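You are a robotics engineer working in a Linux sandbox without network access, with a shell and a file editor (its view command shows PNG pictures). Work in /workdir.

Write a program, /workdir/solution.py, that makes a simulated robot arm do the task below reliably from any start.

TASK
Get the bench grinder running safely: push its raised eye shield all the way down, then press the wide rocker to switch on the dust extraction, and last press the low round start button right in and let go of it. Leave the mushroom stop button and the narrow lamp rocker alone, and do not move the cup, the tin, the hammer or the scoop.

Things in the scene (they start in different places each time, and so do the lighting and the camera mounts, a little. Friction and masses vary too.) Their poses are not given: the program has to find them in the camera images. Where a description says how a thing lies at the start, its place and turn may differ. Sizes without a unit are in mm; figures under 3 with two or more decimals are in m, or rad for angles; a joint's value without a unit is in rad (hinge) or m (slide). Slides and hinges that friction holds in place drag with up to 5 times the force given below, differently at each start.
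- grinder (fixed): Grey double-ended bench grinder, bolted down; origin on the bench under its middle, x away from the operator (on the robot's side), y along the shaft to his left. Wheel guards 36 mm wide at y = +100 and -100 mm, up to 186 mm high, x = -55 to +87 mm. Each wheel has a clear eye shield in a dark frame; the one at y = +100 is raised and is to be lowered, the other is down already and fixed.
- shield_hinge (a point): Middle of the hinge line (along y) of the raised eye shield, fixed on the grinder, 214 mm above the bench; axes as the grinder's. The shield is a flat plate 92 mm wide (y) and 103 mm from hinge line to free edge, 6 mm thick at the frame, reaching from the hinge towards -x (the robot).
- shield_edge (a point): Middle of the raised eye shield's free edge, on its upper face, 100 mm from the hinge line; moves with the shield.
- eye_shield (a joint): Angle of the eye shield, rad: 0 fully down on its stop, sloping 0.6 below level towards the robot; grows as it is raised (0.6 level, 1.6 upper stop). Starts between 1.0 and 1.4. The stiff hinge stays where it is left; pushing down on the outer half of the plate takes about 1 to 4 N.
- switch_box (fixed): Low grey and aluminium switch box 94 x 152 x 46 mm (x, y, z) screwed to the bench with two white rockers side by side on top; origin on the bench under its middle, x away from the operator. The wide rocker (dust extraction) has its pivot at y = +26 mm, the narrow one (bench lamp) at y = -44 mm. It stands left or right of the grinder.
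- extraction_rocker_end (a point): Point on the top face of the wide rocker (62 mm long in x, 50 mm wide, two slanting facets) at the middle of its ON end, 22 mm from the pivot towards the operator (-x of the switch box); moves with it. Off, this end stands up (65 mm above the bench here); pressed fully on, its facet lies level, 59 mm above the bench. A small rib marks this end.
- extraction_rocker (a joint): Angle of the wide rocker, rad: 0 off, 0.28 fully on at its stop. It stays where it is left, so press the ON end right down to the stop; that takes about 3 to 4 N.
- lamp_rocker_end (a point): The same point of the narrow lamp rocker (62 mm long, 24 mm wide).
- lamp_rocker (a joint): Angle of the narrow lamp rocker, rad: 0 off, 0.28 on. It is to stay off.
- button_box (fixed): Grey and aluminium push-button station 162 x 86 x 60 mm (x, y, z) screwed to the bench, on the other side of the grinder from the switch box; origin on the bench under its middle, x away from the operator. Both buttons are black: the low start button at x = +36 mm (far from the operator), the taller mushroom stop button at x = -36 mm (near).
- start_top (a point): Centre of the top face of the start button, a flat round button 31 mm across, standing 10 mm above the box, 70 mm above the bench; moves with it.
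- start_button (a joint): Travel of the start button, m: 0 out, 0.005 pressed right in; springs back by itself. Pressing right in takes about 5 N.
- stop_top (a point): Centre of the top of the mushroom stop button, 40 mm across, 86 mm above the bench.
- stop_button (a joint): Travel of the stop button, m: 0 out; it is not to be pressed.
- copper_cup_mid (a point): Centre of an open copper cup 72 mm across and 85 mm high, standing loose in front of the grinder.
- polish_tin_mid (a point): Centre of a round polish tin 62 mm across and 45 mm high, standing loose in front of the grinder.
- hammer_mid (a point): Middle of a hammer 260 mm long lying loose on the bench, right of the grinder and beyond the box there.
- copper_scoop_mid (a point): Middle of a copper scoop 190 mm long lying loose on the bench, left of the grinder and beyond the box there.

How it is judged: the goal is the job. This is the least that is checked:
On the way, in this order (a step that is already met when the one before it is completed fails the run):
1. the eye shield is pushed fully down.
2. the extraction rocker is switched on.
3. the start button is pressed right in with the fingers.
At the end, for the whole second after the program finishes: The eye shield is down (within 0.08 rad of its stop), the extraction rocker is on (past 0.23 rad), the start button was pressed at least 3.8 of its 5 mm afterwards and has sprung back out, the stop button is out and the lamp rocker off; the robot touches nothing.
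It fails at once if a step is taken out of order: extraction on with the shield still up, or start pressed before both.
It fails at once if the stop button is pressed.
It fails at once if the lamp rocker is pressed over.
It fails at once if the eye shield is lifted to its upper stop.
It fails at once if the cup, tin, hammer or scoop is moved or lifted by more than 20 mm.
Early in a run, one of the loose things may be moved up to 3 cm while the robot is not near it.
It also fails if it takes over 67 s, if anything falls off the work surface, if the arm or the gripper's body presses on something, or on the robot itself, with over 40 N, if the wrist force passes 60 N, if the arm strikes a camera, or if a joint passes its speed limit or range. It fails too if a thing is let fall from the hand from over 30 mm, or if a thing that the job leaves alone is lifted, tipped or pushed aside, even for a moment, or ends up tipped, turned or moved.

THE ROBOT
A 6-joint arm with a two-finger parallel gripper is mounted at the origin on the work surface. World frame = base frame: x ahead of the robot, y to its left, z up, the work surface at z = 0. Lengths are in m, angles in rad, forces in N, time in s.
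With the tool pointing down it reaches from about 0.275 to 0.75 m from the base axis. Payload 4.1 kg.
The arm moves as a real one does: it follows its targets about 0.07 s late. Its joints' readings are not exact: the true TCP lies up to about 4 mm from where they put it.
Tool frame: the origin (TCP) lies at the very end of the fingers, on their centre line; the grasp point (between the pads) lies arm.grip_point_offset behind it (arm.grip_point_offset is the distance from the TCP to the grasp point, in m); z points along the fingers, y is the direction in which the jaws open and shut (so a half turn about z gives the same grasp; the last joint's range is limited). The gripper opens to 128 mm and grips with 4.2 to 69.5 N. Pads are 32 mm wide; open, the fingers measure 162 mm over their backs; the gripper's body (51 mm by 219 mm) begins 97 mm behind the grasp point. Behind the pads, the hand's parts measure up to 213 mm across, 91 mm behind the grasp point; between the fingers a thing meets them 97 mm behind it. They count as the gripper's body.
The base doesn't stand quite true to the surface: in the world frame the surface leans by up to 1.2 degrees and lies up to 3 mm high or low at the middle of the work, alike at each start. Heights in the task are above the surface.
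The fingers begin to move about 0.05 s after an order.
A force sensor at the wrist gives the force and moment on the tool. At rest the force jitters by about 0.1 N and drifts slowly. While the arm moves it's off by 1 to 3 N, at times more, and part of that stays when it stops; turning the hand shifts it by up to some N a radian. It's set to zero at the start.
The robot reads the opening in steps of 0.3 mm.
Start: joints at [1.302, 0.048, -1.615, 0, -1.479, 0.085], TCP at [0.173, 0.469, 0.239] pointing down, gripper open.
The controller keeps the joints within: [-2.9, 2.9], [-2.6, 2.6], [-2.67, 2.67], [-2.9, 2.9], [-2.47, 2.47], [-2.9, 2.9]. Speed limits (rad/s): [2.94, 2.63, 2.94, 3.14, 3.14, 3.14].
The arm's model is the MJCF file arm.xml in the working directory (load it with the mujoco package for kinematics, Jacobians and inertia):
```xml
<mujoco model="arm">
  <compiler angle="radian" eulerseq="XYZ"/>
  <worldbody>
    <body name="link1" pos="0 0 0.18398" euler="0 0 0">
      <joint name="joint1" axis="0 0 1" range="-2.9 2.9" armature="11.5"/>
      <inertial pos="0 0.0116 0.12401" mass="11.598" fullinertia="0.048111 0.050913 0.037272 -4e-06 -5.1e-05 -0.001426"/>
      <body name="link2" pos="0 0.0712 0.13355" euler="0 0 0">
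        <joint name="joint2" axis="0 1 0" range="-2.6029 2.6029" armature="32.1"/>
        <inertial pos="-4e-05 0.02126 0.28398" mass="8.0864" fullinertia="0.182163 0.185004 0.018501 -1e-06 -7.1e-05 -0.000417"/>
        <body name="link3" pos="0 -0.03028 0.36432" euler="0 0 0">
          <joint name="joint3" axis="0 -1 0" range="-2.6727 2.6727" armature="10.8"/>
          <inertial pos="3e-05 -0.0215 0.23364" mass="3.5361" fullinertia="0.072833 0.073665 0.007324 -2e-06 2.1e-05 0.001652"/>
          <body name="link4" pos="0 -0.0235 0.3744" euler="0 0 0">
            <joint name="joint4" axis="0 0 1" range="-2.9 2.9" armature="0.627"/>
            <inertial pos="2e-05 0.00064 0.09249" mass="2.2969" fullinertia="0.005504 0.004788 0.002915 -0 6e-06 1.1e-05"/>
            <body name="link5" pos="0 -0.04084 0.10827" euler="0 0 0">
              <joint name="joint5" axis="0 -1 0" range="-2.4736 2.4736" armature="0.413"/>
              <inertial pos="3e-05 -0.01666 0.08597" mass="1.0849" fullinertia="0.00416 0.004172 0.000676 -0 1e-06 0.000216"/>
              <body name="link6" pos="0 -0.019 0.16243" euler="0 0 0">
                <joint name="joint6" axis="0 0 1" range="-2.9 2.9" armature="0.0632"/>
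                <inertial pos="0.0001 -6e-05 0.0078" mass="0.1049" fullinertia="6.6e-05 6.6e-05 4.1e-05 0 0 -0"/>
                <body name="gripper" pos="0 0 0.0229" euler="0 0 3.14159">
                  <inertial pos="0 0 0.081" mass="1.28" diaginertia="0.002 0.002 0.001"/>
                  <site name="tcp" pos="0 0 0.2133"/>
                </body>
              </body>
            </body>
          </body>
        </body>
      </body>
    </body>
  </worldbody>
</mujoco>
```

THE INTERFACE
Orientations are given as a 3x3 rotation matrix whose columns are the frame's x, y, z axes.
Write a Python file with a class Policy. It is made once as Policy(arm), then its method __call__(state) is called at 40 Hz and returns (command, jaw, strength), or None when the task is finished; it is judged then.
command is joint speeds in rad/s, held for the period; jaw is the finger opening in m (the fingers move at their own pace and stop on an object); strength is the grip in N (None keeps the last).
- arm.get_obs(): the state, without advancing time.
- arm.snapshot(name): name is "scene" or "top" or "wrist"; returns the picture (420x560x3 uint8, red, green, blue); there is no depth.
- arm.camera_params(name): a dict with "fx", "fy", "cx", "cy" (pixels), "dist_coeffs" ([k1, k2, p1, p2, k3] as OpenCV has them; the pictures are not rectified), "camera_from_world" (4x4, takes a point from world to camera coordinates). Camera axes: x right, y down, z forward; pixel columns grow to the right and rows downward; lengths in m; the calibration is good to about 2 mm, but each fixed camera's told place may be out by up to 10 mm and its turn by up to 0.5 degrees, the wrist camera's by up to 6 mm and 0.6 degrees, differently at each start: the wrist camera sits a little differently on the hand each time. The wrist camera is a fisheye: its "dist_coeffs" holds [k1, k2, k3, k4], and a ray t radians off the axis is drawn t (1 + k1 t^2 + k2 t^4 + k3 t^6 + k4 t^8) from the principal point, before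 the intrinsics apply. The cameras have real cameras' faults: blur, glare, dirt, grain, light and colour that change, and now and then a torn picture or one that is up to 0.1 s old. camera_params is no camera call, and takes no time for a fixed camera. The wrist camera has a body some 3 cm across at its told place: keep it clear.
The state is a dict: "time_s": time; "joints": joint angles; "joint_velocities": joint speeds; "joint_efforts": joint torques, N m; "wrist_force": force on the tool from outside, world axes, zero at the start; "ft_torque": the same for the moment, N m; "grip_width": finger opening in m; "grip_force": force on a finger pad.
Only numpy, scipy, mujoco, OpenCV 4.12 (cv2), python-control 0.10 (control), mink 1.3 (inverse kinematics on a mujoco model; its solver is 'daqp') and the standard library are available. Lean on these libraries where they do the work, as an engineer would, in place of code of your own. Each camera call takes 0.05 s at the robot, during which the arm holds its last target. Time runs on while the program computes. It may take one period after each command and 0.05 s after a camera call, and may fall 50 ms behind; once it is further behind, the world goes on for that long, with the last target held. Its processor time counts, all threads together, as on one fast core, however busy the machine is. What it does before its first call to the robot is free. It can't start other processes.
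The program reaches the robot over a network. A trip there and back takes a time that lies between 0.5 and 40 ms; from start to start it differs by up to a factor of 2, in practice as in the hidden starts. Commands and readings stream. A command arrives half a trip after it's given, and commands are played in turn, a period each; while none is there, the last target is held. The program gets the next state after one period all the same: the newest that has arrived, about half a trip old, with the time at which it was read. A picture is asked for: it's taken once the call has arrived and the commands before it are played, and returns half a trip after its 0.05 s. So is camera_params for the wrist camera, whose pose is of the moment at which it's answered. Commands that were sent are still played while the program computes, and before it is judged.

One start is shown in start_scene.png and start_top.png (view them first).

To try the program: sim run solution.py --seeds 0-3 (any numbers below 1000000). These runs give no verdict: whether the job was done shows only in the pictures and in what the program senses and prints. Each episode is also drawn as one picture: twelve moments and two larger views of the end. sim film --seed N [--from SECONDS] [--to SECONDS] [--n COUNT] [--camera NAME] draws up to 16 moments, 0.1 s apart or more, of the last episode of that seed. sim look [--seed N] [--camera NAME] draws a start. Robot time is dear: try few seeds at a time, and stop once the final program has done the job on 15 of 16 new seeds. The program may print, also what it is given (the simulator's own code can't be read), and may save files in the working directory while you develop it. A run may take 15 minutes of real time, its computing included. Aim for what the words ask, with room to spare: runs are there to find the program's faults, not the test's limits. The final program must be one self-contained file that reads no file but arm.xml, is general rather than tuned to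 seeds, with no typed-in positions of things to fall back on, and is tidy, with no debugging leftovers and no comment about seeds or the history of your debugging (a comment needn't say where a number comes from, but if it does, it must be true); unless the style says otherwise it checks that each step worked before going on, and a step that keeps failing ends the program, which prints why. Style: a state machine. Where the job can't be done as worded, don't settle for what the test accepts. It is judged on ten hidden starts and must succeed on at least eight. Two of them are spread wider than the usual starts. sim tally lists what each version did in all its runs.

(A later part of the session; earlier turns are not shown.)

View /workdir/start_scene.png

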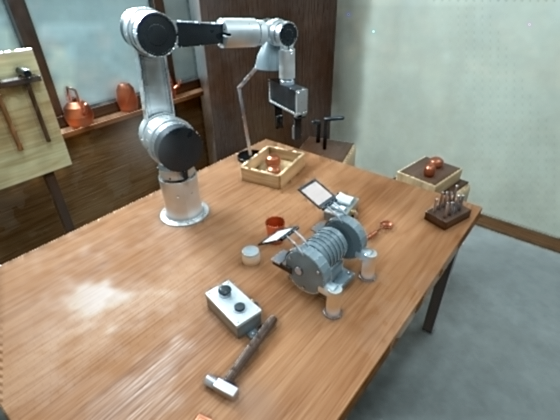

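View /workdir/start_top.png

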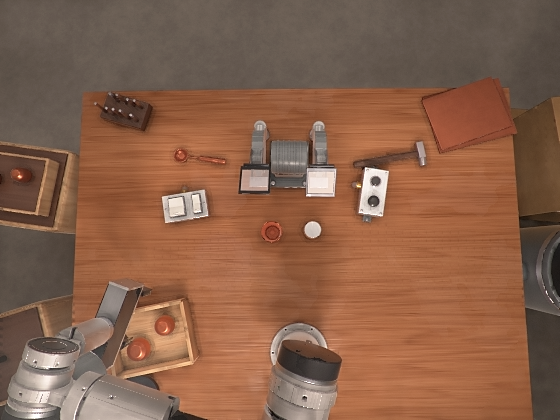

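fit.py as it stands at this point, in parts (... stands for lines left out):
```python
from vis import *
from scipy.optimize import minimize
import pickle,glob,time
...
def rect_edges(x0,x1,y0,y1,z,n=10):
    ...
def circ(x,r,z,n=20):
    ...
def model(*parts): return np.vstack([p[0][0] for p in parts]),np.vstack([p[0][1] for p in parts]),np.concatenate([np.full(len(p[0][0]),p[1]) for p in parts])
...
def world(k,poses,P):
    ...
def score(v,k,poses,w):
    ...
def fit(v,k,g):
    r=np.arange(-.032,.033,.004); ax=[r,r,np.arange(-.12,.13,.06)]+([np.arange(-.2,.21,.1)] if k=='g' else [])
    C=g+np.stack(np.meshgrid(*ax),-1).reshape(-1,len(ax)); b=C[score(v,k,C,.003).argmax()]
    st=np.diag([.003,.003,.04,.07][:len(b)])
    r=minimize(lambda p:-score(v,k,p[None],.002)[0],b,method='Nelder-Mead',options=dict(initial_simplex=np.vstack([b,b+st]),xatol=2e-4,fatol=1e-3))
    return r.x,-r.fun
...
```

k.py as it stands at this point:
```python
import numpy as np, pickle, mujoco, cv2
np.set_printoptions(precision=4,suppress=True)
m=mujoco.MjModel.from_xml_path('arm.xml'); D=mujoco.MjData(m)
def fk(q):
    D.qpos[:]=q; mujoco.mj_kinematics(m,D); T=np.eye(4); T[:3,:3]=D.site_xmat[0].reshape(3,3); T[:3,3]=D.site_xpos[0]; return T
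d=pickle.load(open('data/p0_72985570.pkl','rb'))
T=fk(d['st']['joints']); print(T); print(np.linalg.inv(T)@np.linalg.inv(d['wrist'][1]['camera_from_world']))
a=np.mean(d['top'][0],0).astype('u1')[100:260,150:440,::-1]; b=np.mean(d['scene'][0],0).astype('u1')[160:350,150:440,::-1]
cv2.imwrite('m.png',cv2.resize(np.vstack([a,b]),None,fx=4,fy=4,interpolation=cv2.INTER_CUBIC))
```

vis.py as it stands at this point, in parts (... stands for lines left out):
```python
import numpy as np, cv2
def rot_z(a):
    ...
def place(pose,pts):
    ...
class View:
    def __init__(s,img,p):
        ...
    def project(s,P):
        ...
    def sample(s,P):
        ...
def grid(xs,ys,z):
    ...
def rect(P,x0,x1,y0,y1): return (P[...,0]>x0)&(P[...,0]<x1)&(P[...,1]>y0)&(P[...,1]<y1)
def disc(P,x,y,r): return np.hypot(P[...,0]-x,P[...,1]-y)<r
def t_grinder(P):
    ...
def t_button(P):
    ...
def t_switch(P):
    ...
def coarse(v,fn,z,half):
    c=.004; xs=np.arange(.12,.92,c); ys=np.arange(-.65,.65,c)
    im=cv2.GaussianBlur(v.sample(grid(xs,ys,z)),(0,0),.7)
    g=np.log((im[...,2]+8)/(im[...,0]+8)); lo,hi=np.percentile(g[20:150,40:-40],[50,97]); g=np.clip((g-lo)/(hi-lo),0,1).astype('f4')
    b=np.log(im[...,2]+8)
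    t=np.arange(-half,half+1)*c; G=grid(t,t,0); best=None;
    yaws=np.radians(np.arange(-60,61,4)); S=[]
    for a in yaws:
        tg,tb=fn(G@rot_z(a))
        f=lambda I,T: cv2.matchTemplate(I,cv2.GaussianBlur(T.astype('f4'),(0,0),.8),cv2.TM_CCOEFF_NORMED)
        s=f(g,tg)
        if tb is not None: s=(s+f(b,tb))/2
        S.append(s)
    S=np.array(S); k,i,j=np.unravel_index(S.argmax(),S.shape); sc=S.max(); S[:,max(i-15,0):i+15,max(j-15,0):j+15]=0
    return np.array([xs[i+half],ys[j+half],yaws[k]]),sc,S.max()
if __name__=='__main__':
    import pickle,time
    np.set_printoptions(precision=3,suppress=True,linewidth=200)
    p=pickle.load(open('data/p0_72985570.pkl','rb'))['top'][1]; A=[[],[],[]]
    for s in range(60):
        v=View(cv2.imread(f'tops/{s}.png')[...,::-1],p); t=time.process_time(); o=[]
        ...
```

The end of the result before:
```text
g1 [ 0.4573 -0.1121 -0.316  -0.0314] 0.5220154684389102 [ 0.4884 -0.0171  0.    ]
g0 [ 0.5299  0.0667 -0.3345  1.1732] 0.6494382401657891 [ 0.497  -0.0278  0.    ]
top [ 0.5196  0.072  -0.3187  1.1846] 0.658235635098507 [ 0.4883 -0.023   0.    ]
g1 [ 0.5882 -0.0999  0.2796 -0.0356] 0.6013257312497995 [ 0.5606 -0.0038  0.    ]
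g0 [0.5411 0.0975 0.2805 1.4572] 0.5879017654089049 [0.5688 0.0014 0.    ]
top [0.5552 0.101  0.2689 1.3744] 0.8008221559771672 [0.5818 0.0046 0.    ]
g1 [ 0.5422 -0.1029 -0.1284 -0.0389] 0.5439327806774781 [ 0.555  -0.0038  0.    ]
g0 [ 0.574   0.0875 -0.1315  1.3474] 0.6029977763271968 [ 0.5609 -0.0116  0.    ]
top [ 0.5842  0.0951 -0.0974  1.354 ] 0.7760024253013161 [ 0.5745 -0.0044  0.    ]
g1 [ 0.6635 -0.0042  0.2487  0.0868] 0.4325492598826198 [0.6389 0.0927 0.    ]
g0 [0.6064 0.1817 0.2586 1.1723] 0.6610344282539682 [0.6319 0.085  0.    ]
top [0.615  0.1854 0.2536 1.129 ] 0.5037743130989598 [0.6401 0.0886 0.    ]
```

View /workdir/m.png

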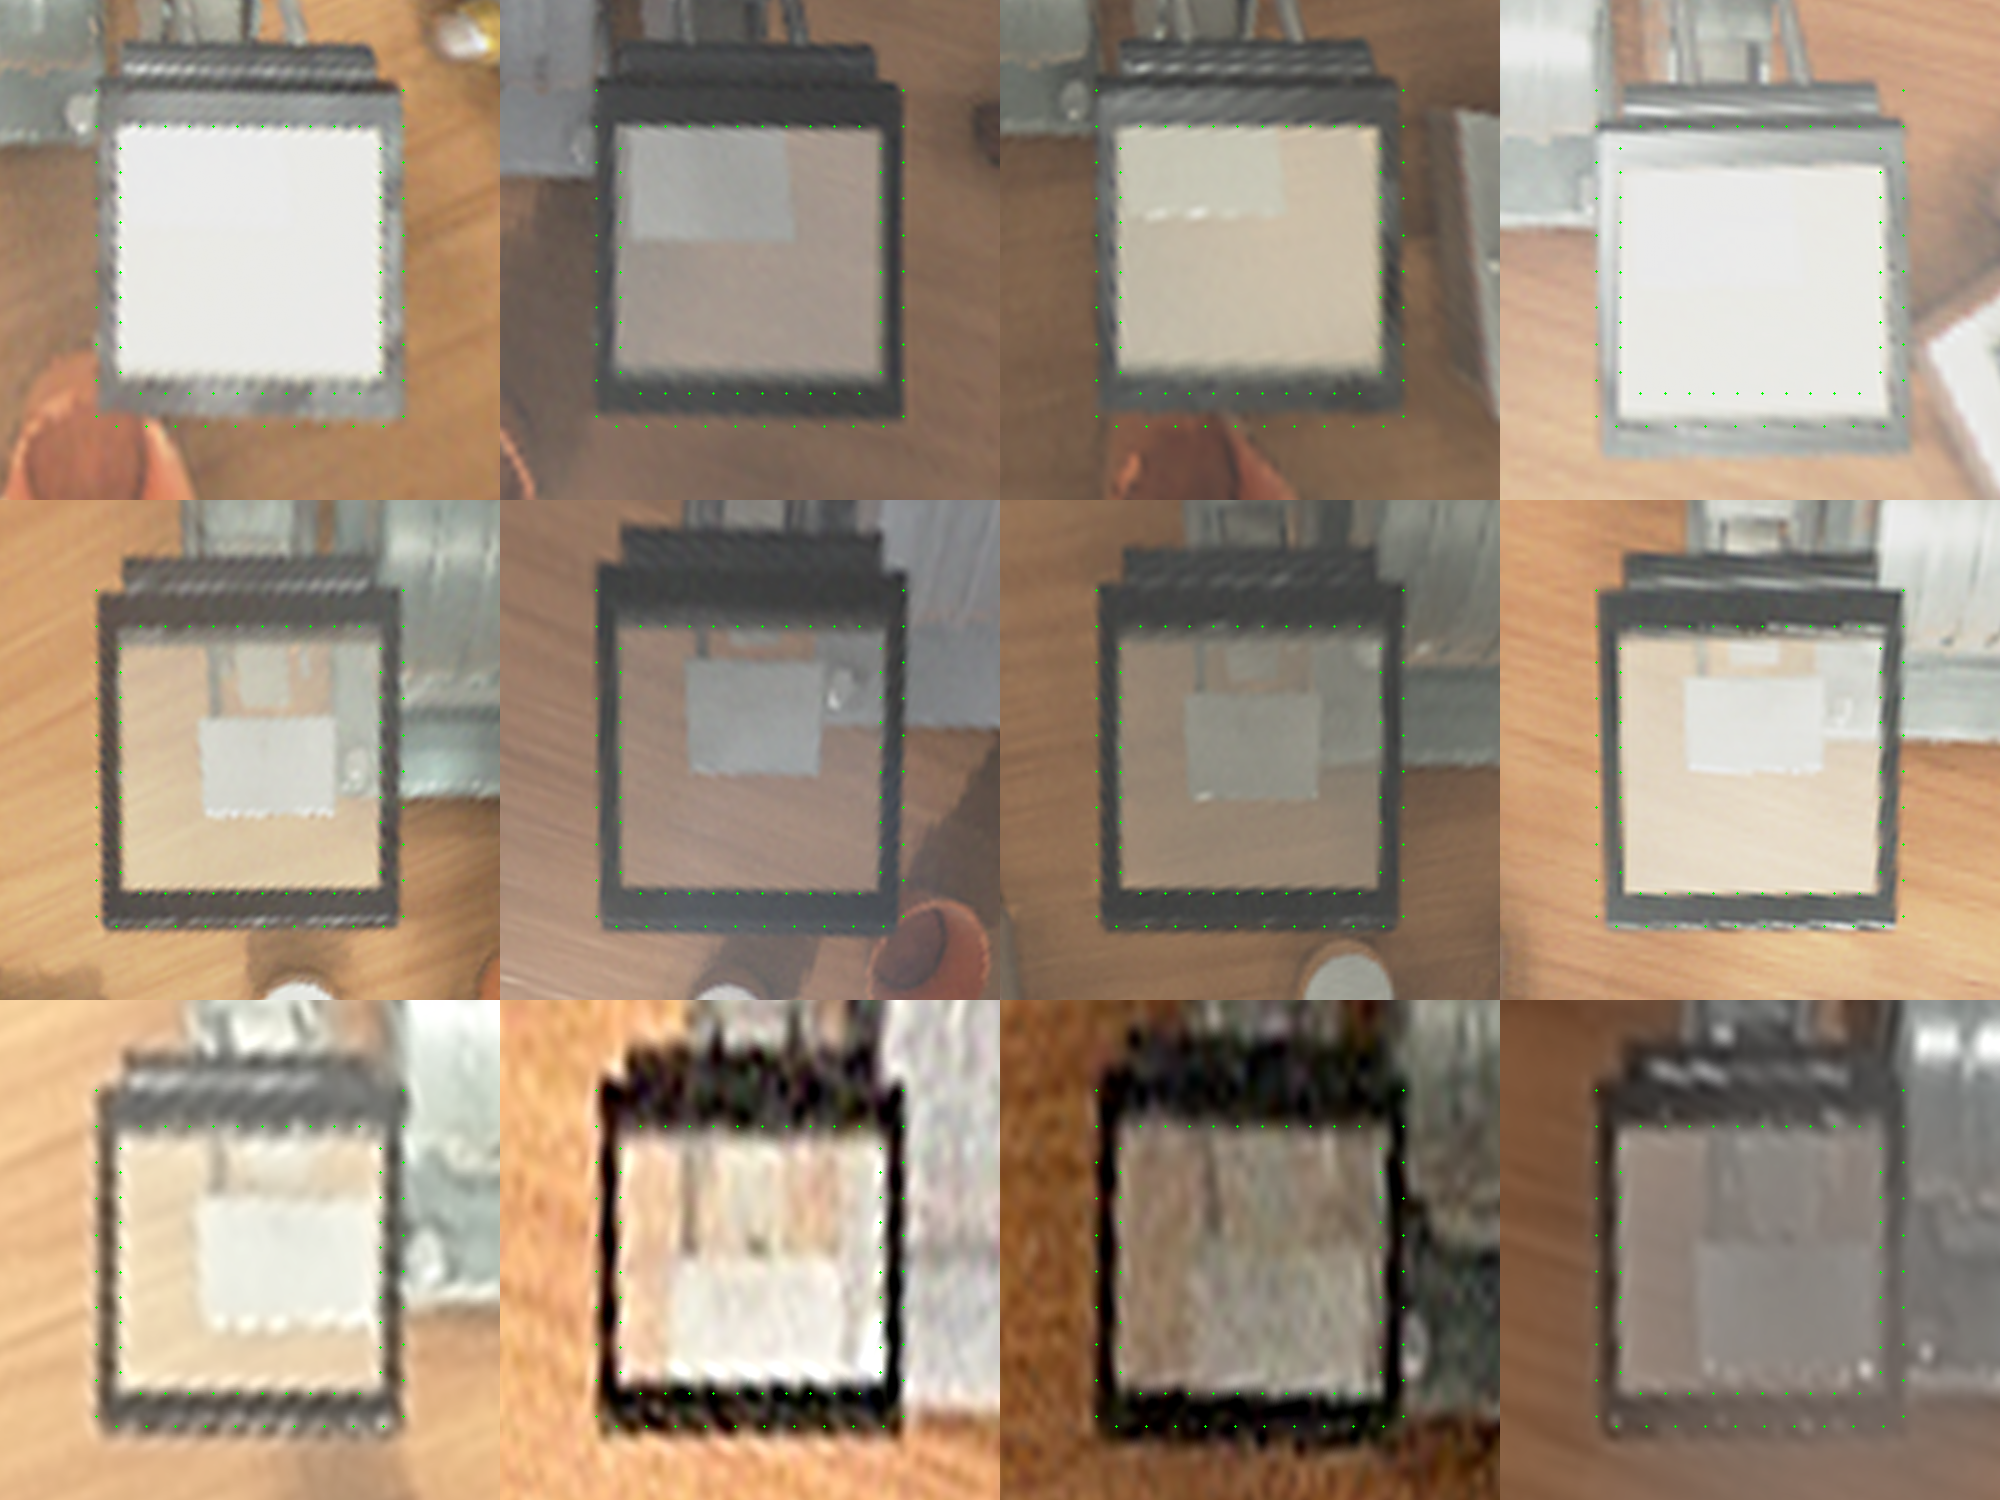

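```bash
cd /workdir; cat > solution.py <<'E'
"""Start a bench grinder safely: eye shield down, extraction on, start pressed.

The top camera gives rough places. Each target is then fitted in two wrist
pictures taken half a turn of the hand apart, so that the camera's mounting
error cancels in their mean. All pushing is done with the shut fingers pointing
down, and ends on force. Poses on the bench are (x, y, yaw); units are m, rad,
N and s.
"""
from collections import Counter
from typing import Callable, NamedTuple

import cv2
import mink
import mujoco
import numpy as np
from scipy.optimize import minimize

DT = 0.025
MAX_TRIES = 3

# Sizes of the things.
HINGE_HEIGHT = 0.214
HINGE_ON_GRINDER = np.array([-0.04, 0.1, 0.0])
SHIELD_LEVEL = 0.6                              # shield angle at which it lies level
GRINDER_EXTENT = (-0.13, 0.14, -0.15, 0.15)     # x and y range, shields included
ROCKER_Y = 0.026
ROCKER_OFF_HEIGHT = 0.068                       # very tip of the ON end
ROCKER_ON_HEIGHT = 0.059
START_X = 0.036
START_HEIGHT = 0.070
START_TRAVEL = 0.005

# The hand: half sizes along the tool's x and y.
TIP_HALF = np.array([0.016, 0.017])
BODY_HALF = np.array([0.026, 0.110])
CAMERA_REACH = 0.085
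JAW_OPEN = 0.128
GRIP = 40.0

# Motion and touch.
ABOVE_RAISED_SHIELD = 0.33
ABOVE_LOWERED_SHIELD = 0.26
VIEW_RADII = (0.30, 0.66)
HEIGHT_DOUBT = 0.018            # bench lean and offset, and the arm's own error
TRAVEL_SPEED = 0.35
TURN_SPEED = 2.0
SWEEP_SPEED = 0.045
FEEL_SPEED = 0.010
PRESS_SPEED = 0.005
TOUCH_FORCE = 1.0
BUMP_FORCE = 28.0


# ---------------------------------------------------------------- geometry

def rot_z(angle):
    c, s = np.cos(angle), np.sin(angle)
    return np.array([[c, -s, 0.0], [s, c, 0.0], [0.0, 0.0, 1.0]])


def to_world(pose, points):
    return np.asarray(points) @ rot_z(pose[2]).T + [pose[0], pose[1], 0.0]


def to_local(pose, points):
    return (np.asarray(points) - [pose[0], pose[1], 0.0]) @ rot_z(pose[2])


def shifted(pose, offset):
    return np.r_[to_world(pose, offset)[:2], pose[2]]


def at_height(point, z):
    return np.array([point[0], point[1], z])


def bearing(point):
    return np.arctan2(point[1], point[0])


def plane_grid(xs, ys, z):
    x, y = np.meshgrid(xs, ys, indexing="ij")
    return np.stack([x, y, np.full_like(x, z)], axis=-1)


# ----------------------------------------------------------------- cameras

class View(NamedTuple):
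    """The logarithm of a rectified picture, and its 3x4 projection matrix."""
    image: np.ndarray
    projection: np.ndarray

    def sample(self, points):
        """Log colours seen at an (n, m, 3) array of world points."""
        pixels = cv2.perspectiveTransform(points.astype(np.float32), self.projection)
        return cv2.remap(self.image, pixels, None, cv2.INTER_LINEAR,
                         borderMode=cv2.BORDER_REPLICATE)


class Camera:
    def __init__(self, arm, name, focal, size):
        self.arm, self.name = arm, name
        p = arm.camera_params(name)
        raw = np.array([[p["fx"], 0, p["cx"]], [0, p["fy"], p["cy"]], [0, 0, 1.0]])
        self.pinhole = np.array([[focal, 0, size[0] / 2], [0, focal, size[1] / 2], [0, 0, 1.0]])
        distortion = np.asarray(p["dist_coeffs"], float)
        lens = cv2.fisheye if len(distortion) == 4 else cv2
        self.maps = lens.initUndistortRectifyMap(
            raw, distortion, np.eye(3), self.pinhole, size, cv2.CV_32FC1)

    def view(self):
        """Take three pictures; their median drops a torn one and some grain."""
        a, b, c = (self.arm.snapshot(self.name) for _ in range(3))
        extrinsic = np.asarray(self.arm.camera_params(self.name)["camera_from_world"])
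        median = np.clip(c, np.minimum(a, b), np.maximum(a, b)).astype(np.float32)
        image = np.log(cv2.GaussianBlur(median, (0, 0), 0.6) + 10)
        image = cv2.remap(image, *self.maps, cv2.INTER_CUBIC, borderMode=cv2.BORDER_REPLICATE)
        return View(image, self.pinhole @ extrinsic[:3])


# ------------------------------------- rough search: templates on a bench map

CELL = 0.004
MAP_X = np.arange(0.10, 1.0, CELL)
MAP_Y = np.arange(-0.68, 0.68, CELL)
MAP_POINTS = plane_grid(MAP_X, MAP_Y, 0.0)
MAP_YAWS = np.radians(np.arange(-64, 65, 4))


def in_rect(x, y, x0, x1, y0, y1):
    return (x > x0) & (x < x1) & (y > y0) & (y < y1)


def draw_grinder(x, y):
    motor = in_rect(x, y, -0.09, 0.056, -0.06, 0.06)
    guards = in_rect(x, abs(y), -0.06, 0.122, 0.078, 0.116)
    shields = in_rect(x, abs(y), -0.12, -0.033, 0.054, 0.148)
    return [motor | guards | shields]


def draw_switch_box(x, y):
    lid = in_rect(x, y, -0.047, 0.047, -0.076, 0.076)
    return [lid, lid]


def draw_button_box(x, y):
    lid = in_rect(x, y, -0.081, 0.081, -0.043, 0.043)
    return [lid, lid & (np.hypot(x - START_X, y) > 0.017) & (np.hypot(x + START_X, y) > 0.02)]


class Template(NamedTuple):
    """draw(x, y) gives a mask of the grey parts and, optionally, of the bright ones."""
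    draw: Callable
    height: float
    half_cells: int


GRINDER_TEMPLATE = Template(draw_grinder, 0.16, 48)
SWITCH_TEMPLATE = Template(draw_switch_box, 0.046, 28)
BUTTON_TEMPLATE = Template(draw_button_box, 0.06, 28)


class Match(NamedTuple):
    score: float
    pose: np.ndarray


def match_template(view, template):
    """Correlation with the template at every yaw and map cell."""
    colours = view.sample(plane_grid(MAP_X, MAP_Y, template.height))
    blue = np.ascontiguousarray(colours[..., 2])
    greyness = blue - colours[..., 0]
    middle = in_rect(MAP_POINTS[..., 0], MAP_POINTS[..., 1], 0.2, 0.72, -0.5, 0.5)
    wood, grey = np.percentile(greyness[middle], [40, 97])
    greyness = np.clip((greyness - wood) / (grey - wood + 1e-6), 0, 1).astype(np.float32)

    half = template.half_cells
    span = np.arange(-half, half + 1) * CELL
    scores = np.zeros((len(MAP_YAWS), *blue.shape), np.float32)
    for score, yaw in zip(scores, MAP_YAWS):
        local = plane_grid(span, span, 0.0) @ rot_z(yaw)
        masks = template.draw(local[..., 0], local[..., 1])
        for layer, mask in zip((greyness, blue), masks):
            soft = cv2.GaussianBlur(mask.astype(np.float32), (0, 0), 0.8)
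            correlation = cv2.matchTemplate(layer, soft, cv2.TM_CCOEFF_NORMED)
            score[half:-half, half:-half] += correlation / len(masks)
    return scores


def best_match(scores, region=True):
    scores = scores * region
    k, i, j = np.unravel_index(scores.argmax(), scores.shape)
    return Match(scores[k, i, j], np.array([MAP_X[i], MAP_Y[j], MAP_YAWS[k]]))


def beside(grinder, side):
    """Map cells where a box can stand left (+1) or right (-1) of the grinder."""
    local = to_local(grinder, MAP_POINTS)
    taken = in_rect(local[..., 0], local[..., 1], *GRINDER_EXTENT)
    return (side * (MAP_POINTS[..., 1] - grinder[1]) > 0.05) & ~taken


def find_layout(view):
    """Matches of grinder, switch box and button box, and the switch box's side."""
    grinder = best_match(match_template(view, GRINDER_TEMPLATE))
    switch = match_template(view, SWITCH_TEMPLATE)
    button = match_template(view, BUTTON_TEMPLATE)
    layouts = [(grinder, best_match(switch, beside(grinder.pose, side)),
                best_match(button, beside(grinder.pose, -side)), side) for side in (1, -1)]
    return max(layouts, key=lambda layout: layout[1].score + layout[2].score)


# ------------------------------------------ fine fit: edges in a wrist picture
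# An edge model has a row per edge point: position, outward normal, polarity.

BRIGHT, DARK, EITHER = 1, -1, 0     # the inside of an edge, against the outside


def line_edge(start, end, z, polarity, count=10):
    """A straight edge with its inside on the left of start -> end."""
    along = np.subtract(end, start)
    points = start + np.linspace(0.08, 0.92, count)[:, None] * along
    normal = np.array([along[1], -along[0], 0.0]) / np.linalg.norm(along)
    return np.c_[points, np.tile([z, *normal, polarity], (count, 1))]


def rect_edges(x0, x1, y0, y1, z, polarity, count=10):
    corners = [(x0, y0), (x1, y0), (x1, y1), (x0, y1), (x0, y0)]
    return np.vstack([line_edge(a, b, z, polarity, count) for a, b in zip(corners, corners[1:])])


def circle_edge(x, radius, z, polarity, count=20):
    angles = np.linspace(0, 2 * np.pi, count, endpoint=False)
    normals = np.c_[np.cos(angles), np.sin(angles), np.zeros(count)]
    return np.c_[radius * normals + [x, 0, z], normals, np.full(count, polarity)]


SHIELD_EDGES = np.vstack([                       # in the plate's plane, from the hinge
    rect_edges(-0.093, -0.017, -0.039, 0.039, 0, BRIGHT, 14),
    line_edge((-0.006, 0.046), (-0.103, 0.046), 0, EITHER),
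    line_edge((-0.104, 0.046), (-0.104, -0.046), 0, EITHER),
    line_edge((-0.103, -0.046), (-0.006, -0.046), 0, EITHER),
    line_edge((0.007, -0.038), (0.007, 0.038), 0, DARK)])
SWITCH_EDGES = np.vstack([
    rect_edges(-0.046, 0.046, -0.075, 0.075, 0.046, EITHER, 14),
    rect_edges(-0.031, 0.031, 0.001, 0.051, 0.061, BRIGHT, 6),
    rect_edges(-0.031, 0.031, -0.056, -0.032, 0.061, BRIGHT, 5)])
BUTTON_EDGES = np.vstack([
    rect_edges(-0.080, 0.080, -0.042, 0.042, 0.060, EITHER, 14),
    circle_edge(START_X, 0.0165, 0.068, DARK),
    circle_edge(-START_X, 0.020, 0.080, DARK)])


def posed_points(poses, points):
    """Model points in the world for each pose; a fourth entry is the shield's angle."""
    poses = poses.astype(np.float32)
    x, y, z = points.astype(np.float32).T[:, None, :]
    if poses.shape[1] == 4:
        slope = poses[:, 3:] - SHIELD_LEVEL
        x, z = x * np.cos(slope), HINGE_HEIGHT - x * np.sin(slope)
    c, s = np.cos(poses[:, 2:3]), np.sin(poses[:, 2:3])
    return np.stack(np.broadcast_arrays(
        poses[:, :1] + c * x - s * y, poses[:, 1:2] + s * x + c * y, z), axis=-1)


def edge_contrast(view, edges, poses, gap):
    """Colour step across each edge point for each pose; negative if the wrong way round."""
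    points, normals, polarity = edges[:, :3], edges[:, 3:6], edges[:, 6]
    step = (view.sample(posed_points(poses, points - gap * normals))
            - view.sample(posed_points(poses, points + gap * normals)))
    thirds = np.full(3, 1 / 3, np.float32)
    return np.where(polarity == EITHER, np.sqrt(step ** 2 @ thirds), polarity * (step @ thirds))


def fit_edges(view, edges, guess, reach=0.036):
    """Fit a model near the guess. The score counts only the edges of known polarity."""
    span = np.linspace(-0.08, 0.08, 40)
    centre = posed_points(guess[None], edges[:, :3])[0].mean(axis=0)
    scale = view.sample(plane_grid(span, span, 0.0) + centre).std(axis=(0, 1)).mean() / 2 + 0.02

    def support(poses, gap):
        contrast = edge_contrast(view, edges, poses, gap)
        return contrast / (abs(contrast) + scale)

    shifts = np.arange(-reach, reach + CELL / 2, CELL)
    axes = [shifts, shifts, np.linspace(-0.12, 0.12, 5), np.linspace(-0.21, 0.21, 7)][:len(guess)]
    poses = guess + np.stack(np.meshgrid(*axes), axis=-1).reshape(-1, len(guess))
    start = poses[support(poses, 0.003).mean(axis=1).argmax()]
    simplex = np.vstack([start, start + np.diag([0.003, 0.003, 0.04, 0.06][:len(guess)])])
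    pose = minimize(lambda p: -support(p[None], 0.002).mean(), start, method="Nelder-Mead",
                    options={"initial_simplex": simplex, "xatol": 2e-4, "fatol": 1e-3}).x
    return Match(support(pose[None], 0.002)[0, edges[:, 6] != EITHER].mean(), pose)


# ---------------------------------------------------------------- planning

def grinder_clearance(grinder, point, yaw):
    """Gap, seen from above, between the grinder and the hand with its camera."""
    span = np.linspace(-1, 1, 15)
    body = plane_grid(BODY_HALF[0] * span, BODY_HALF[1] * span, 0.0).reshape(-1, 3)
    hand = np.vstack([body, [CAMERA_REACH, 0.0, 0.0], [CAMERA_REACH, 0.035, 0.0]])
    x, y, _ = to_local(grinder, to_world([point[0], point[1], yaw], hand)).T
    x0, x1, y0, y1 = GRINDER_EXTENT
    return np.hypot(x - np.clip(x, x0, x1), y - np.clip(y, y0, y1)).min()


def pressing_yaw(grinder, box, point, present_yaw):
    """Hand yaw clear of the grinder; where possible square to the box, and a short turn."""
    def cost(yaw):
        crowding = max(0.0, 0.04 - grinder_clearance(grinder, point, yaw))
        return 500 * crowding + 3 * abs(np.sin(2 * (yaw - box[2]))) + abs(yaw - present_yaw)

    yaws = box[2] + np.radians(np.arange(-270, 271, 15))
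    return min(yaws[abs(yaws - bearing(point)) < 2.5], key=cost)


def shield_push_point(hinge, angle):
    """TCP at which the fingertips bear on the outer part of the shield at this angle.

    Above level the plate meets the tips' near edge, which swings with it; below
    level it meets their far edge, and the hand goes straight down.
    """
    radius, half_thickness = 0.082, 0.003
    slope = angle - SHIELD_LEVEL
    if slope > 0:
        out = radius * np.cos(slope) - TIP_HALF[0] * min(1.0, slope / 0.5)
    else:
        out = radius
    bearing_edge = out + TIP_HALF[0] * np.sign(slope)
    rise = bearing_edge * np.tan(slope) + half_thickness / np.cos(slope)
    return to_world(hinge, [-out, 0.0, HINGE_HEIGHT + rise])


# ------------------------------------------------------------------ motion

class StepFailed(Exception):
    """A state did not reach its goal; the message says why."""


class Stroke(NamedTuple):
    """Fingertip heights in a press: first touch, hard stop, and contact lost again."""
    touch: float
    bottom: float
    release: float


class Hand:
    """Motions of the down-pointing hand, as generators of joint speeds."""

    def __init__(self, model, state):
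        self.state = state
        self.jaw = JAW_OPEN
        self.commanded = mink.Configuration(model, np.array(state["joints"]))
        self.sensed = mink.Configuration(model)
        self.task = mink.FrameTask("tcp", "site", position_cost=1.0, orientation_cost=0.3)
        speeds = {f"joint{i + 1}": v for i, v in enumerate([1.6, 1.6, 2.0, 2.0, 2.0, 2.5])}
        self.limits = [mink.ConfigurationLimit(model), mink.VelocityLimit(model, speeds)]
        tcp = self.commanded.get_transform_frame_to_world("tcp", "site")
        self.target = tcp.translation()
        self.yaw = bearing(tcp.rotation().as_matrix()[:, 0])

    def position(self):
        self.sensed.update(np.array(self.state["joints"]))
        return self.sensed.get_transform_frame_to_world("tcp", "site").translation()

    def force(self):
        return self.state["wrist_force"][2]

    def track(self, point, yaw):
        """Joint speeds that take the commanded pose to this one in a period."""
        self.target, self.yaw = point, yaw
        rotation = mink.SO3.from_matrix(rot_z(yaw) @ np.diag([1.0, -1.0, -1.0]))
        self.task.set_target(mink.SE3.from_rotation_and_translation(rotation, point))
        speeds = mink.solve_ik(self.commanded, [self.task], DT, "daqp",
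                               damping=1e-4, limits=self.limits)
        self.commanded.integrate_inplace(speeds, DT)
        return speeds

    def rise(self, speed):
        return self.track(self.target + [0.0, 0.0, speed * DT], self.yaw)

    def hold(self, duration):
        """Stand still; returns the mean upward force."""
        forces = []
        for _ in range(round(duration / DT)):
            yield self.rise(0.0)
            forces.append(self.force())
        return np.mean(forces)

    def move(self, *points, yaw=None, speed=TRAVEL_SPEED):
        """Go through the points with eased speed; gives up if something is in the way."""
        path = np.vstack([self.target, *points])
        lengths = np.r_[0.0, np.cumsum(np.linalg.norm(np.diff(path, axis=0), axis=1) + 1e-9)]
        first_yaw = self.yaw
        turn = 0.0 if yaw is None else yaw - first_yaw
        cruise = max(lengths[-1] / speed, abs(turn) / TURN_SPEED)
        profile = np.convolve(np.ones(int(cruise / DT) + 1), np.hanning(18)[1:-1])
        least_force = self.force()
        for share in np.cumsum(profile) / profile.sum():
            point = np.array([np.interp(share * lengths[-1], lengths, axis) for axis in path.T])
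            yield self.track(point, first_yaw + share * turn)
            least_force = min(least_force, self.force())
            if self.force() - least_force > BUMP_FORCE:
                raise StepFailed(f"the hand was blocked at {self.position().round(3)}")

    def lift(self, height):
        if self.target[2] < height - 1e-3:
            yield from self.move(at_height(self.target, height))

    def settle(self):
        """Wait until arm and fingers have arrived."""
        yield from self.hold(0.2)
        for _ in range(round(2.5 / DT)):
            if (np.linalg.norm(self.position() - self.target) < 0.005
                    and abs(self.state["grip_width"] - self.jaw) < 0.004):
                return
            yield self.rise(0.0)
        raise StepFailed(f"the arm or the fingers did not arrive at {self.target.round(3)}")

    def push_down(self, zero, force, speed, floor):
        """Go down until the force is felt; returns the height there."""
        felt = 0
        while felt < 2:
            if self.target[2] < floor:
                raise StepFailed(f"met nothing firm down to a height of {floor:.3f} m")
            yield self.rise(-speed)
            felt = felt + 1 if self.force() - zero > force else 0
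        return self.position()[2]

    def press(self, force, floor):
        """Feel for the thing below, press it with the force, and ease off it."""
        ceiling = self.target[2]
        zero = yield from self.hold(0.2)
        touch = yield from self.push_down(zero, TOUCH_FORCE, FEEL_SPEED, floor)
        yield from self.push_down(zero, force, PRESS_SPEED, floor)
        yield from self.hold(0.3)
        bottom = self.position()[2]
        while self.force() - zero > TOUCH_FORCE and self.target[2] < ceiling:
            yield self.rise(FEEL_SPEED)
        return Stroke(touch, bottom, self.position()[2])


# ----------------------------------------------------------- state machine

class Policy:
    # state: (next state if it worked, next state if it failed)
    TRANSITIONS = {
        "survey": ("locate_shield", "survey"),
        "locate_shield": ("lower_shield", "locate_shield"),
        "lower_shield": ("check_shield", "lower_shield"),
        "check_shield": ("locate_rocker", "lower_shield"),
        "locate_rocker": ("press_rocker", "locate_rocker"),
        "press_rocker": ("locate_start", "press_rocker"),
        "locate_start": ("press_start", "locate_start"),
        "press_start": ("done", "press_start"),
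    }

    def __init__(self, arm):
        model = mujoco.MjModel.from_xml_path("arm.xml")
        cv2.setNumThreads(1)
        self.top = Camera(arm, "top", 600, (900, 680))
        self.wrist = Camera(arm, "wrist", 260, (900, 900))
        self.hand = Hand(model, arm.get_obs())
        self.safe_height = ABOVE_RAISED_SHIELD
        self.grinder = self.shield = self.switch_box = self.button_box = None
        self.switch_side = None
        self.commands = self.run()

    def __call__(self, state):
        self.hand.state = state
        speeds = next(self.commands, None)
        return None if speeds is None else (speeds, self.hand.jaw, GRIP)

    def run(self):
        state, failures = "survey", Counter()
        while state != "done":
            on_success, on_failure = self.TRANSITIONS[state]
            try:
                yield from getattr(self, state)()
                state = on_success
            except StepFailed as reason:
                print(f"{state} failed: {reason}")
                failures[state] += 1
                if failures[state] == MAX_TRIES:
                    print(f"Giving up: {state} failed {MAX_TRIES} times.")
                    break
                state = on_failure
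        yield from self.hand.lift(self.safe_height)
        yield from self.hand.hold(0.2)

    def go_above(self, point, yaw):
        yield from self.hand.lift(self.safe_height)
        yield from self.hand.move(at_height(point, self.safe_height), yaw=yaw)
        yield from self.hand.settle()

    def view_both_ways(self, point):
        """Two wrist views from above the point, half a turn of the hand apart."""
        radius = np.hypot(point[0], point[1])
        point = point * np.clip(radius, *VIEW_RADII) / radius
        first = np.copysign(np.pi / 2, self.hand.yaw - bearing(point))
        self.hand.jaw = JAW_OPEN
        views = []
        for turn in (first, -first):
            yield from self.go_above(point, bearing(point) + turn)
            views.append(self.wrist.view())
        return views

    def survey(self):
        yield from self.hand.hold(0.1)
        *matches, self.switch_side = find_layout(self.top.view())
        if matches[0].score < 0.5:
            raise StepFailed("the top camera does not show the grinder")
        self.grinder, self.switch_box, self.button_box = (match.pose for match in matches)

    def locate_shield(self):
        hinge = shifted(self.grinder, HINGE_ON_GRINDER)
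        views = yield from self.view_both_ways(to_world(hinge, [-0.04, 0.0, 0.0]))
        self.shield = fit_pair(views, SHIELD_EDGES, np.r_[hinge, 1.2])
        if self.shield is None:
            self.grinder = search_views(views, GRINDER_TEMPLATE)
            raise StepFailed("the raised shield was not recognised")
        self.grinder = shifted(self.shield, -HINGE_ON_GRINDER)

    def lower_shield(self):
        hand = self.hand
        arc = [shield_push_point(self.shield, angle)
               for angle in np.linspace(self.shield[3] + 0.18, 0.22, 20)]
        stop_height = shield_push_point(self.shield, 0.0)[2]
        hand.jaw = 0.0
        yield from self.go_above(arc[0], self.shield[2])
        zero = yield from hand.hold(0.1)
        yield from hand.move(arc[0])
        yield from hand.move(*arc[1:], speed=SWEEP_SPEED)
        drag = max(hand.force() - zero, 0.0)
        bottom = yield from hand.push_down(zero, drag + 10.0, FEEL_SPEED,
                                           stop_height - HEIGHT_DOUBT - 0.005)
        yield from hand.hold(0.2)
        if bottom > stop_height + HEIGHT_DOUBT:
            raise StepFailed(f"the shield stuck {1000 * (bottom - stop_height):.0f} mm short")
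        print(f"Shield met its stop {1000 * (bottom - stop_height):+.1f} mm from the expected height.")

    def check_shield(self):
        yield from self.hand.lift(ABOVE_LOWERED_SHIELD)
        self.hand.jaw = JAW_OPEN
        yield from self.hand.move(to_world(self.shield, [-0.13, 0.0, ABOVE_LOWERED_SHIELD]))
        yield from self.hand.settle()
        fit = fit_edges(self.wrist.view(), SHIELD_EDGES, np.r_[self.shield[:3], 0.14], reach=0.012)
        if fit.score < MIN_EDGE_SCORE or fit.pose[3] > 0.08:
            raise StepFailed(f"the shield is not seen down (best fit {fit.pose[3]:.2f} rad)")
        print(f"Shield seen at {fit.pose[3]:.3f} rad.")
        self.safe_height = ABOVE_LOWERED_SHIELD

    def locate_rocker(self):
        views = yield from self.view_both_ways(to_world(self.switch_box, [0.0, 0.0, 0.0]))
        self.switch_box = fit_pair(views, SWITCH_EDGES, self.switch_box)
        if self.switch_box is None:
            region = beside(self.grinder, self.switch_side)
            self.switch_box = search_views(views, SWITCH_TEMPLATE, region)
            raise StepFailed("the switch box was not recognised")

    def press_rocker(self):
        box = self.switch_box
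        yaw = pressing_yaw(self.grinder, box, to_world(box, [-0.026, ROCKER_Y, 0.0]), self.hand.yaw)
        # The tips keep short of the pivot, or the rising OFF end would meet them.
        tip_reach = TIP_HALF @ np.abs([np.cos(yaw - box[2]), np.sin(yaw - box[2])])
        point = to_world(box, [-tip_reach - 0.010, ROCKER_Y, ROCKER_OFF_HEIGHT])
        stroke = yield from self.press_at(point, yaw, 20.0, ROCKER_ON_HEIGHT)
        print(np.array(stroke))

    def locate_start(self):
        views = yield from self.view_both_ways(to_world(self.button_box, [0.0, 0.0, 0.0]))
        self.button_box = fit_pair(views, BUTTON_EDGES, self.button_box)
        if self.button_box is None:
            region = beside(self.grinder, -self.switch_side)
            self.button_box = search_views(views, BUTTON_TEMPLATE, region)
            raise StepFailed("the button box was not recognised")

    def press_start(self):
        point = to_world(self.button_box, [START_X, 0.0, START_HEIGHT])
        yaw = pressing_yaw(self.grinder, self.button_box, point, self.hand.yaw)
        stroke = yield from self.press_at(point, yaw, 14.0, START_HEIGHT - START_TRAVEL)
        print(np.array(stroke))

    def press_at(self, point, yaw, force, pressed_height):
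        self.hand.jaw = 0.0
        yield from self.go_above(point, yaw)
        yield from self.hand.move(point + [0.0, 0.0, HEIGHT_DOUBT])
        yield from self.hand.settle()
        stroke = yield from self.hand.press(force, pressed_height - HEIGHT_DOUBT)
        yield from self.hand.lift(self.safe_height)
        return stroke
E
python - <<'E'
s=open('solution.py').read()
s=s.replace('''

# ---------------------------------------------------------------- planning''','''

def fit_pair(views, edges, guess):
    """Mean pose from two views, or None unless both show the thing and they agree."""
    first = fit_edges(views[0], edges, guess)
    second = fit_edges(views[1], edges, first.pose, reach=0.024)
    gap = first.pose - second.pose
    if (min(first.score, second.score) < MIN_EDGE_SCORE
            or np.hypot(gap[0], gap[1]) > 0.025 or abs(gap[2]) > 0.1):
        return None
    return (first.pose + second.pose) / 2


# ---------------------------------------------------------------- planning''')
s=s.replace('''

def beside(''','''

def search_views(views, template, region=True):
    matches = [best_match(match_template(view, template), region) for view in views]
    return max(matches, key=lambda match: match.score).pose


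def beside(''')
s=s.replace("against the outside\n","against the outside\nMIN_EDGE_SCORE = 0.25\n")
open('solution.py','w').write(s)
E
cat > devtail.py <<'E'

import pickle
np.set_printoptions(precision=4,suppress=True,linewidth=200)
_fe=fit_edges; FITS=[]
def fit_edges(view,edges,guess,**k):
    r=_fe(view,edges,guess,**k); print('   fit',round(r.score,2),r.pose,r.pose-guess); FITS.append((view.image.astype('f2'),view.projection,edges,guess,r.pose)); return r
_P=Policy
class Policy(_P):
    def __init__(s,arm):
        super().__init__(arm); s.log=[]; s.cur=''
        for n in s.TRANSITIONS:
            def w(f=getattr(s,n),n=n):
                s.cur=n; yield from f()
            setattr(s,n,w)
    def __call__(s,st):
        r=super().__call__(st); s.log.append((s.cur,st['time_s'],*s.hand.target,*s.hand.position(),*st['wrist_force'],s.hand.yaw,*st['joints']))
        if r is None:
            f='data/r_%d.pkl'%abs(int(s.grinder[1]*1e6)); print(f,{l[0]:round(l[1],1) for l in s.log}); pickle.dump((s.log,FITS),open(f,'wb'))
        return r
E
cat > tc.py <<'E'
from solution import *
import pickle,glob,sys
np.set_printoptions(precision=3,suppress=True,linewidth=200)
p=pickle.load(open('data/p0_72985570.pkl','rb'))['top'][1]
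class A:
    def camera_params(s,n): return p
    def snapshot(s,n): return s.im
a=A(); cam=Camera(a,'top',600,(900,680)); S=[]; T=[]
for s in range(int(sys.argv[1]),int(sys.argv[2])):
    a.im=cv2.imread(f'tops/{s}.png')[...,::-1]; v=cam.view(); g,sw,b,side=find_layout(v); h=shifted(g.pose,HINGE_ON_GRINDER)
    cl=[]
    for bx,o in((sw.pose,[-.026,.026,0]),(b.pose,[.036,0,0])):
        pt=to_world(bx,o); y=pressing_yaw(g.pose,bx,pt,1.5); cl+=[grinder_clearance(g.pose,pt,y)]
    S.append([g.score,sw.score,b.score,np.hypot(*h[:2]),*cl,g.pose[2],sw.pose[2],b.pose[2]])
    im=(np.exp(v.image)-10).clip(0,255).astype('u1')
    for e,q,c in((SHIELD_EDGES,np.r_[h,1.2],(255,255,0)),(SWITCH_EDGES,sw.pose,(0,255,0)),(BUTTON_EDGES,b.pose,(0,0,255))):
        for u in cv2.perspectiveTransform(posed_points(q[None],e[e[:,6]==0,:3]),v.projection)[0]: cv2.circle(im,(int(u[0]),int(u[1])),2,c,-1)
    T.append(cv2.resize(im[170:470,180:740,::-1],None,fx=.55,fy=.55,interpolation=cv2.INTER_AREA))
S=np.array(S); print(np.sort(S,0)[[0,1,2,3,-3,-2,-1]]); print(S.argsort(0)[[0,1,2,-2,-1]]+int(sys.argv[1]))
cv2.imwrite('m.png',np.vstack([np.hstack(T[i:i+6]) for i in range(0,len(T),6)]))
E
python tc.py 0 60; cat solution.py devtail.py > dev.py; sim run dev.py --seeds 0,2
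```

View /workdir/m.png

```text
[[ 0.8    0.765  0.777  0.528  0.038  0.038 -0.628 -0.698 -0.559]
 [ 0.816  0.784  0.805  0.531  0.04   0.039 -0.628 -0.698 -0.559]
 [ 0.83   0.813  0.831  0.539  0.04   0.046 -0.489 -0.489 -0.489]
 [ 0.83   0.821  0.834  0.55   0.042  0.047 -0.419 -0.489 -0.489]
 [ 0.926  0.957  0.945  0.695  0.198  0.162  0.489  0.628  0.559]
 [ 0.928  0.957  0.946  0.7    0.222  0.193  0.559  0.628  0.698]
 [ 0.94   0.963  0.951  0.727  0.233  0.199  0.559  0.698  0.698]]
[[31 11 12 22 44 51 28 24 40]
 [29 58 22 43 10 12 21 21 35]
 [35  8 45 11 46 33 40 30 24]
 [53 57 28 59  9 43 41 51 41]
 [50 50 57 18 22 42 53  0 51]]
seed 0: ran (34.34 s, 0.34 s of it while the program computed)
  peaks (forces smoothed over 0.04 s; joint_speed as a share of its limit): {'wrist_N': 21.1, 'joint_speed': 0.63}
  printed:
       fit 0.78 [0.6099 0.1827 0.2392 1.1   ] [-0.0001  0.0016 -0.04   -0.1   ]
       fit 0.77 [0.6078 0.187  0.2792 1.125 ] [-0.0021  0.0043  0.0399  0.025 ]
    Shield met its stop -7.1 mm from the expected height.
       fit 0.47 [0.6111 0.1841 0.2411 0.133 ] [ 0.0023 -0.0008 -0.0181 -0.007 ]
    check_shield failed: the shield is not seen down (best fit 0.13 rad)
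    Shield met its stop -6.9 mm from the expected height.
       fit 0.51 [0.6119 0.189  0.2556 0.1948] [ 0.003   0.0042 -0.0036  0.0548]
    check_shield failed: the shield is not seen down (best fit 0.19 rad)
    Shield met its stop -6.9 mm from the expected height.
       fit 0.47 [0.6112 0.1839 0.239  0.1389] [ 0.0024 -0.0009 -0.0203 -0.0011]
    check_shield failed: the shield is not seen down (best fit 0.14 rad)
    Giving up: check_shield failed 3 times.
    data/r_98410.pkl {'survey': 0.1, 'locate_shield': 5.4, 'lower_shield': 30.7, 'check_shield': 33.0}
seed 2: ran (39.72 s, 0.47 s of it while the program computed)
  peaks (forces smoothed over 0.04 s; joint_speed as a share of its limit): {'wrist_N': 25.93, 'joint_speed': 0.64}
  printed:
       fit 0.73 [ 0.5779  0.0887 -0.1237  1.2952] [-0.0124 -0.0079  0.0159  0.0952]
       fit 0.76 [ 0.5727  0.0941 -0.1136  1.3661] [-0.0052  0.0054  0.0101  0.0709]
    Shield met its stop -5.9 mm from the expected height.
       fit 0.63 [ 0.5661  0.0893 -0.1184 -0.032 ] [-0.0092 -0.0021  0.0002 -0.172 ]
    Shield seen at -0.032 rad.
       fit 0.67 [ 0.4439 -0.2958 -0.2745] [-0.0121 -0.0038  0.0047]
       fit 0.7 [ 0.4443 -0.2877 -0.2842] [ 0.0003  0.0081 -0.0097]
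    [0.0655 0.0596 0.06  ]
       fit 0.57 [ 0.4222  0.3125 -0.2114] [-0.0138 -0.0035 -0.0019]
       fit 0.64 [ 0.4265  0.3098 -0.2059] [ 0.0043 -0.0027  0.0055]
    [0.0639 0.0591 0.0642]
    data/r_12656.pkl {'survey': 0.1, 'locate_shield': 5.5, 'lower_shield': 13.2, 'check_shield': 14.6, 'locate_rocker': 18.8, 'press_rocker': 25.8, 'locate_start': 30.3, 'press_start': 38.4}
seed 0 drawn, picture: /workdir/pics/film_8_0.png
seed 2 drawn, picture: /workdir/pics/film_8_2.png
2 run
```

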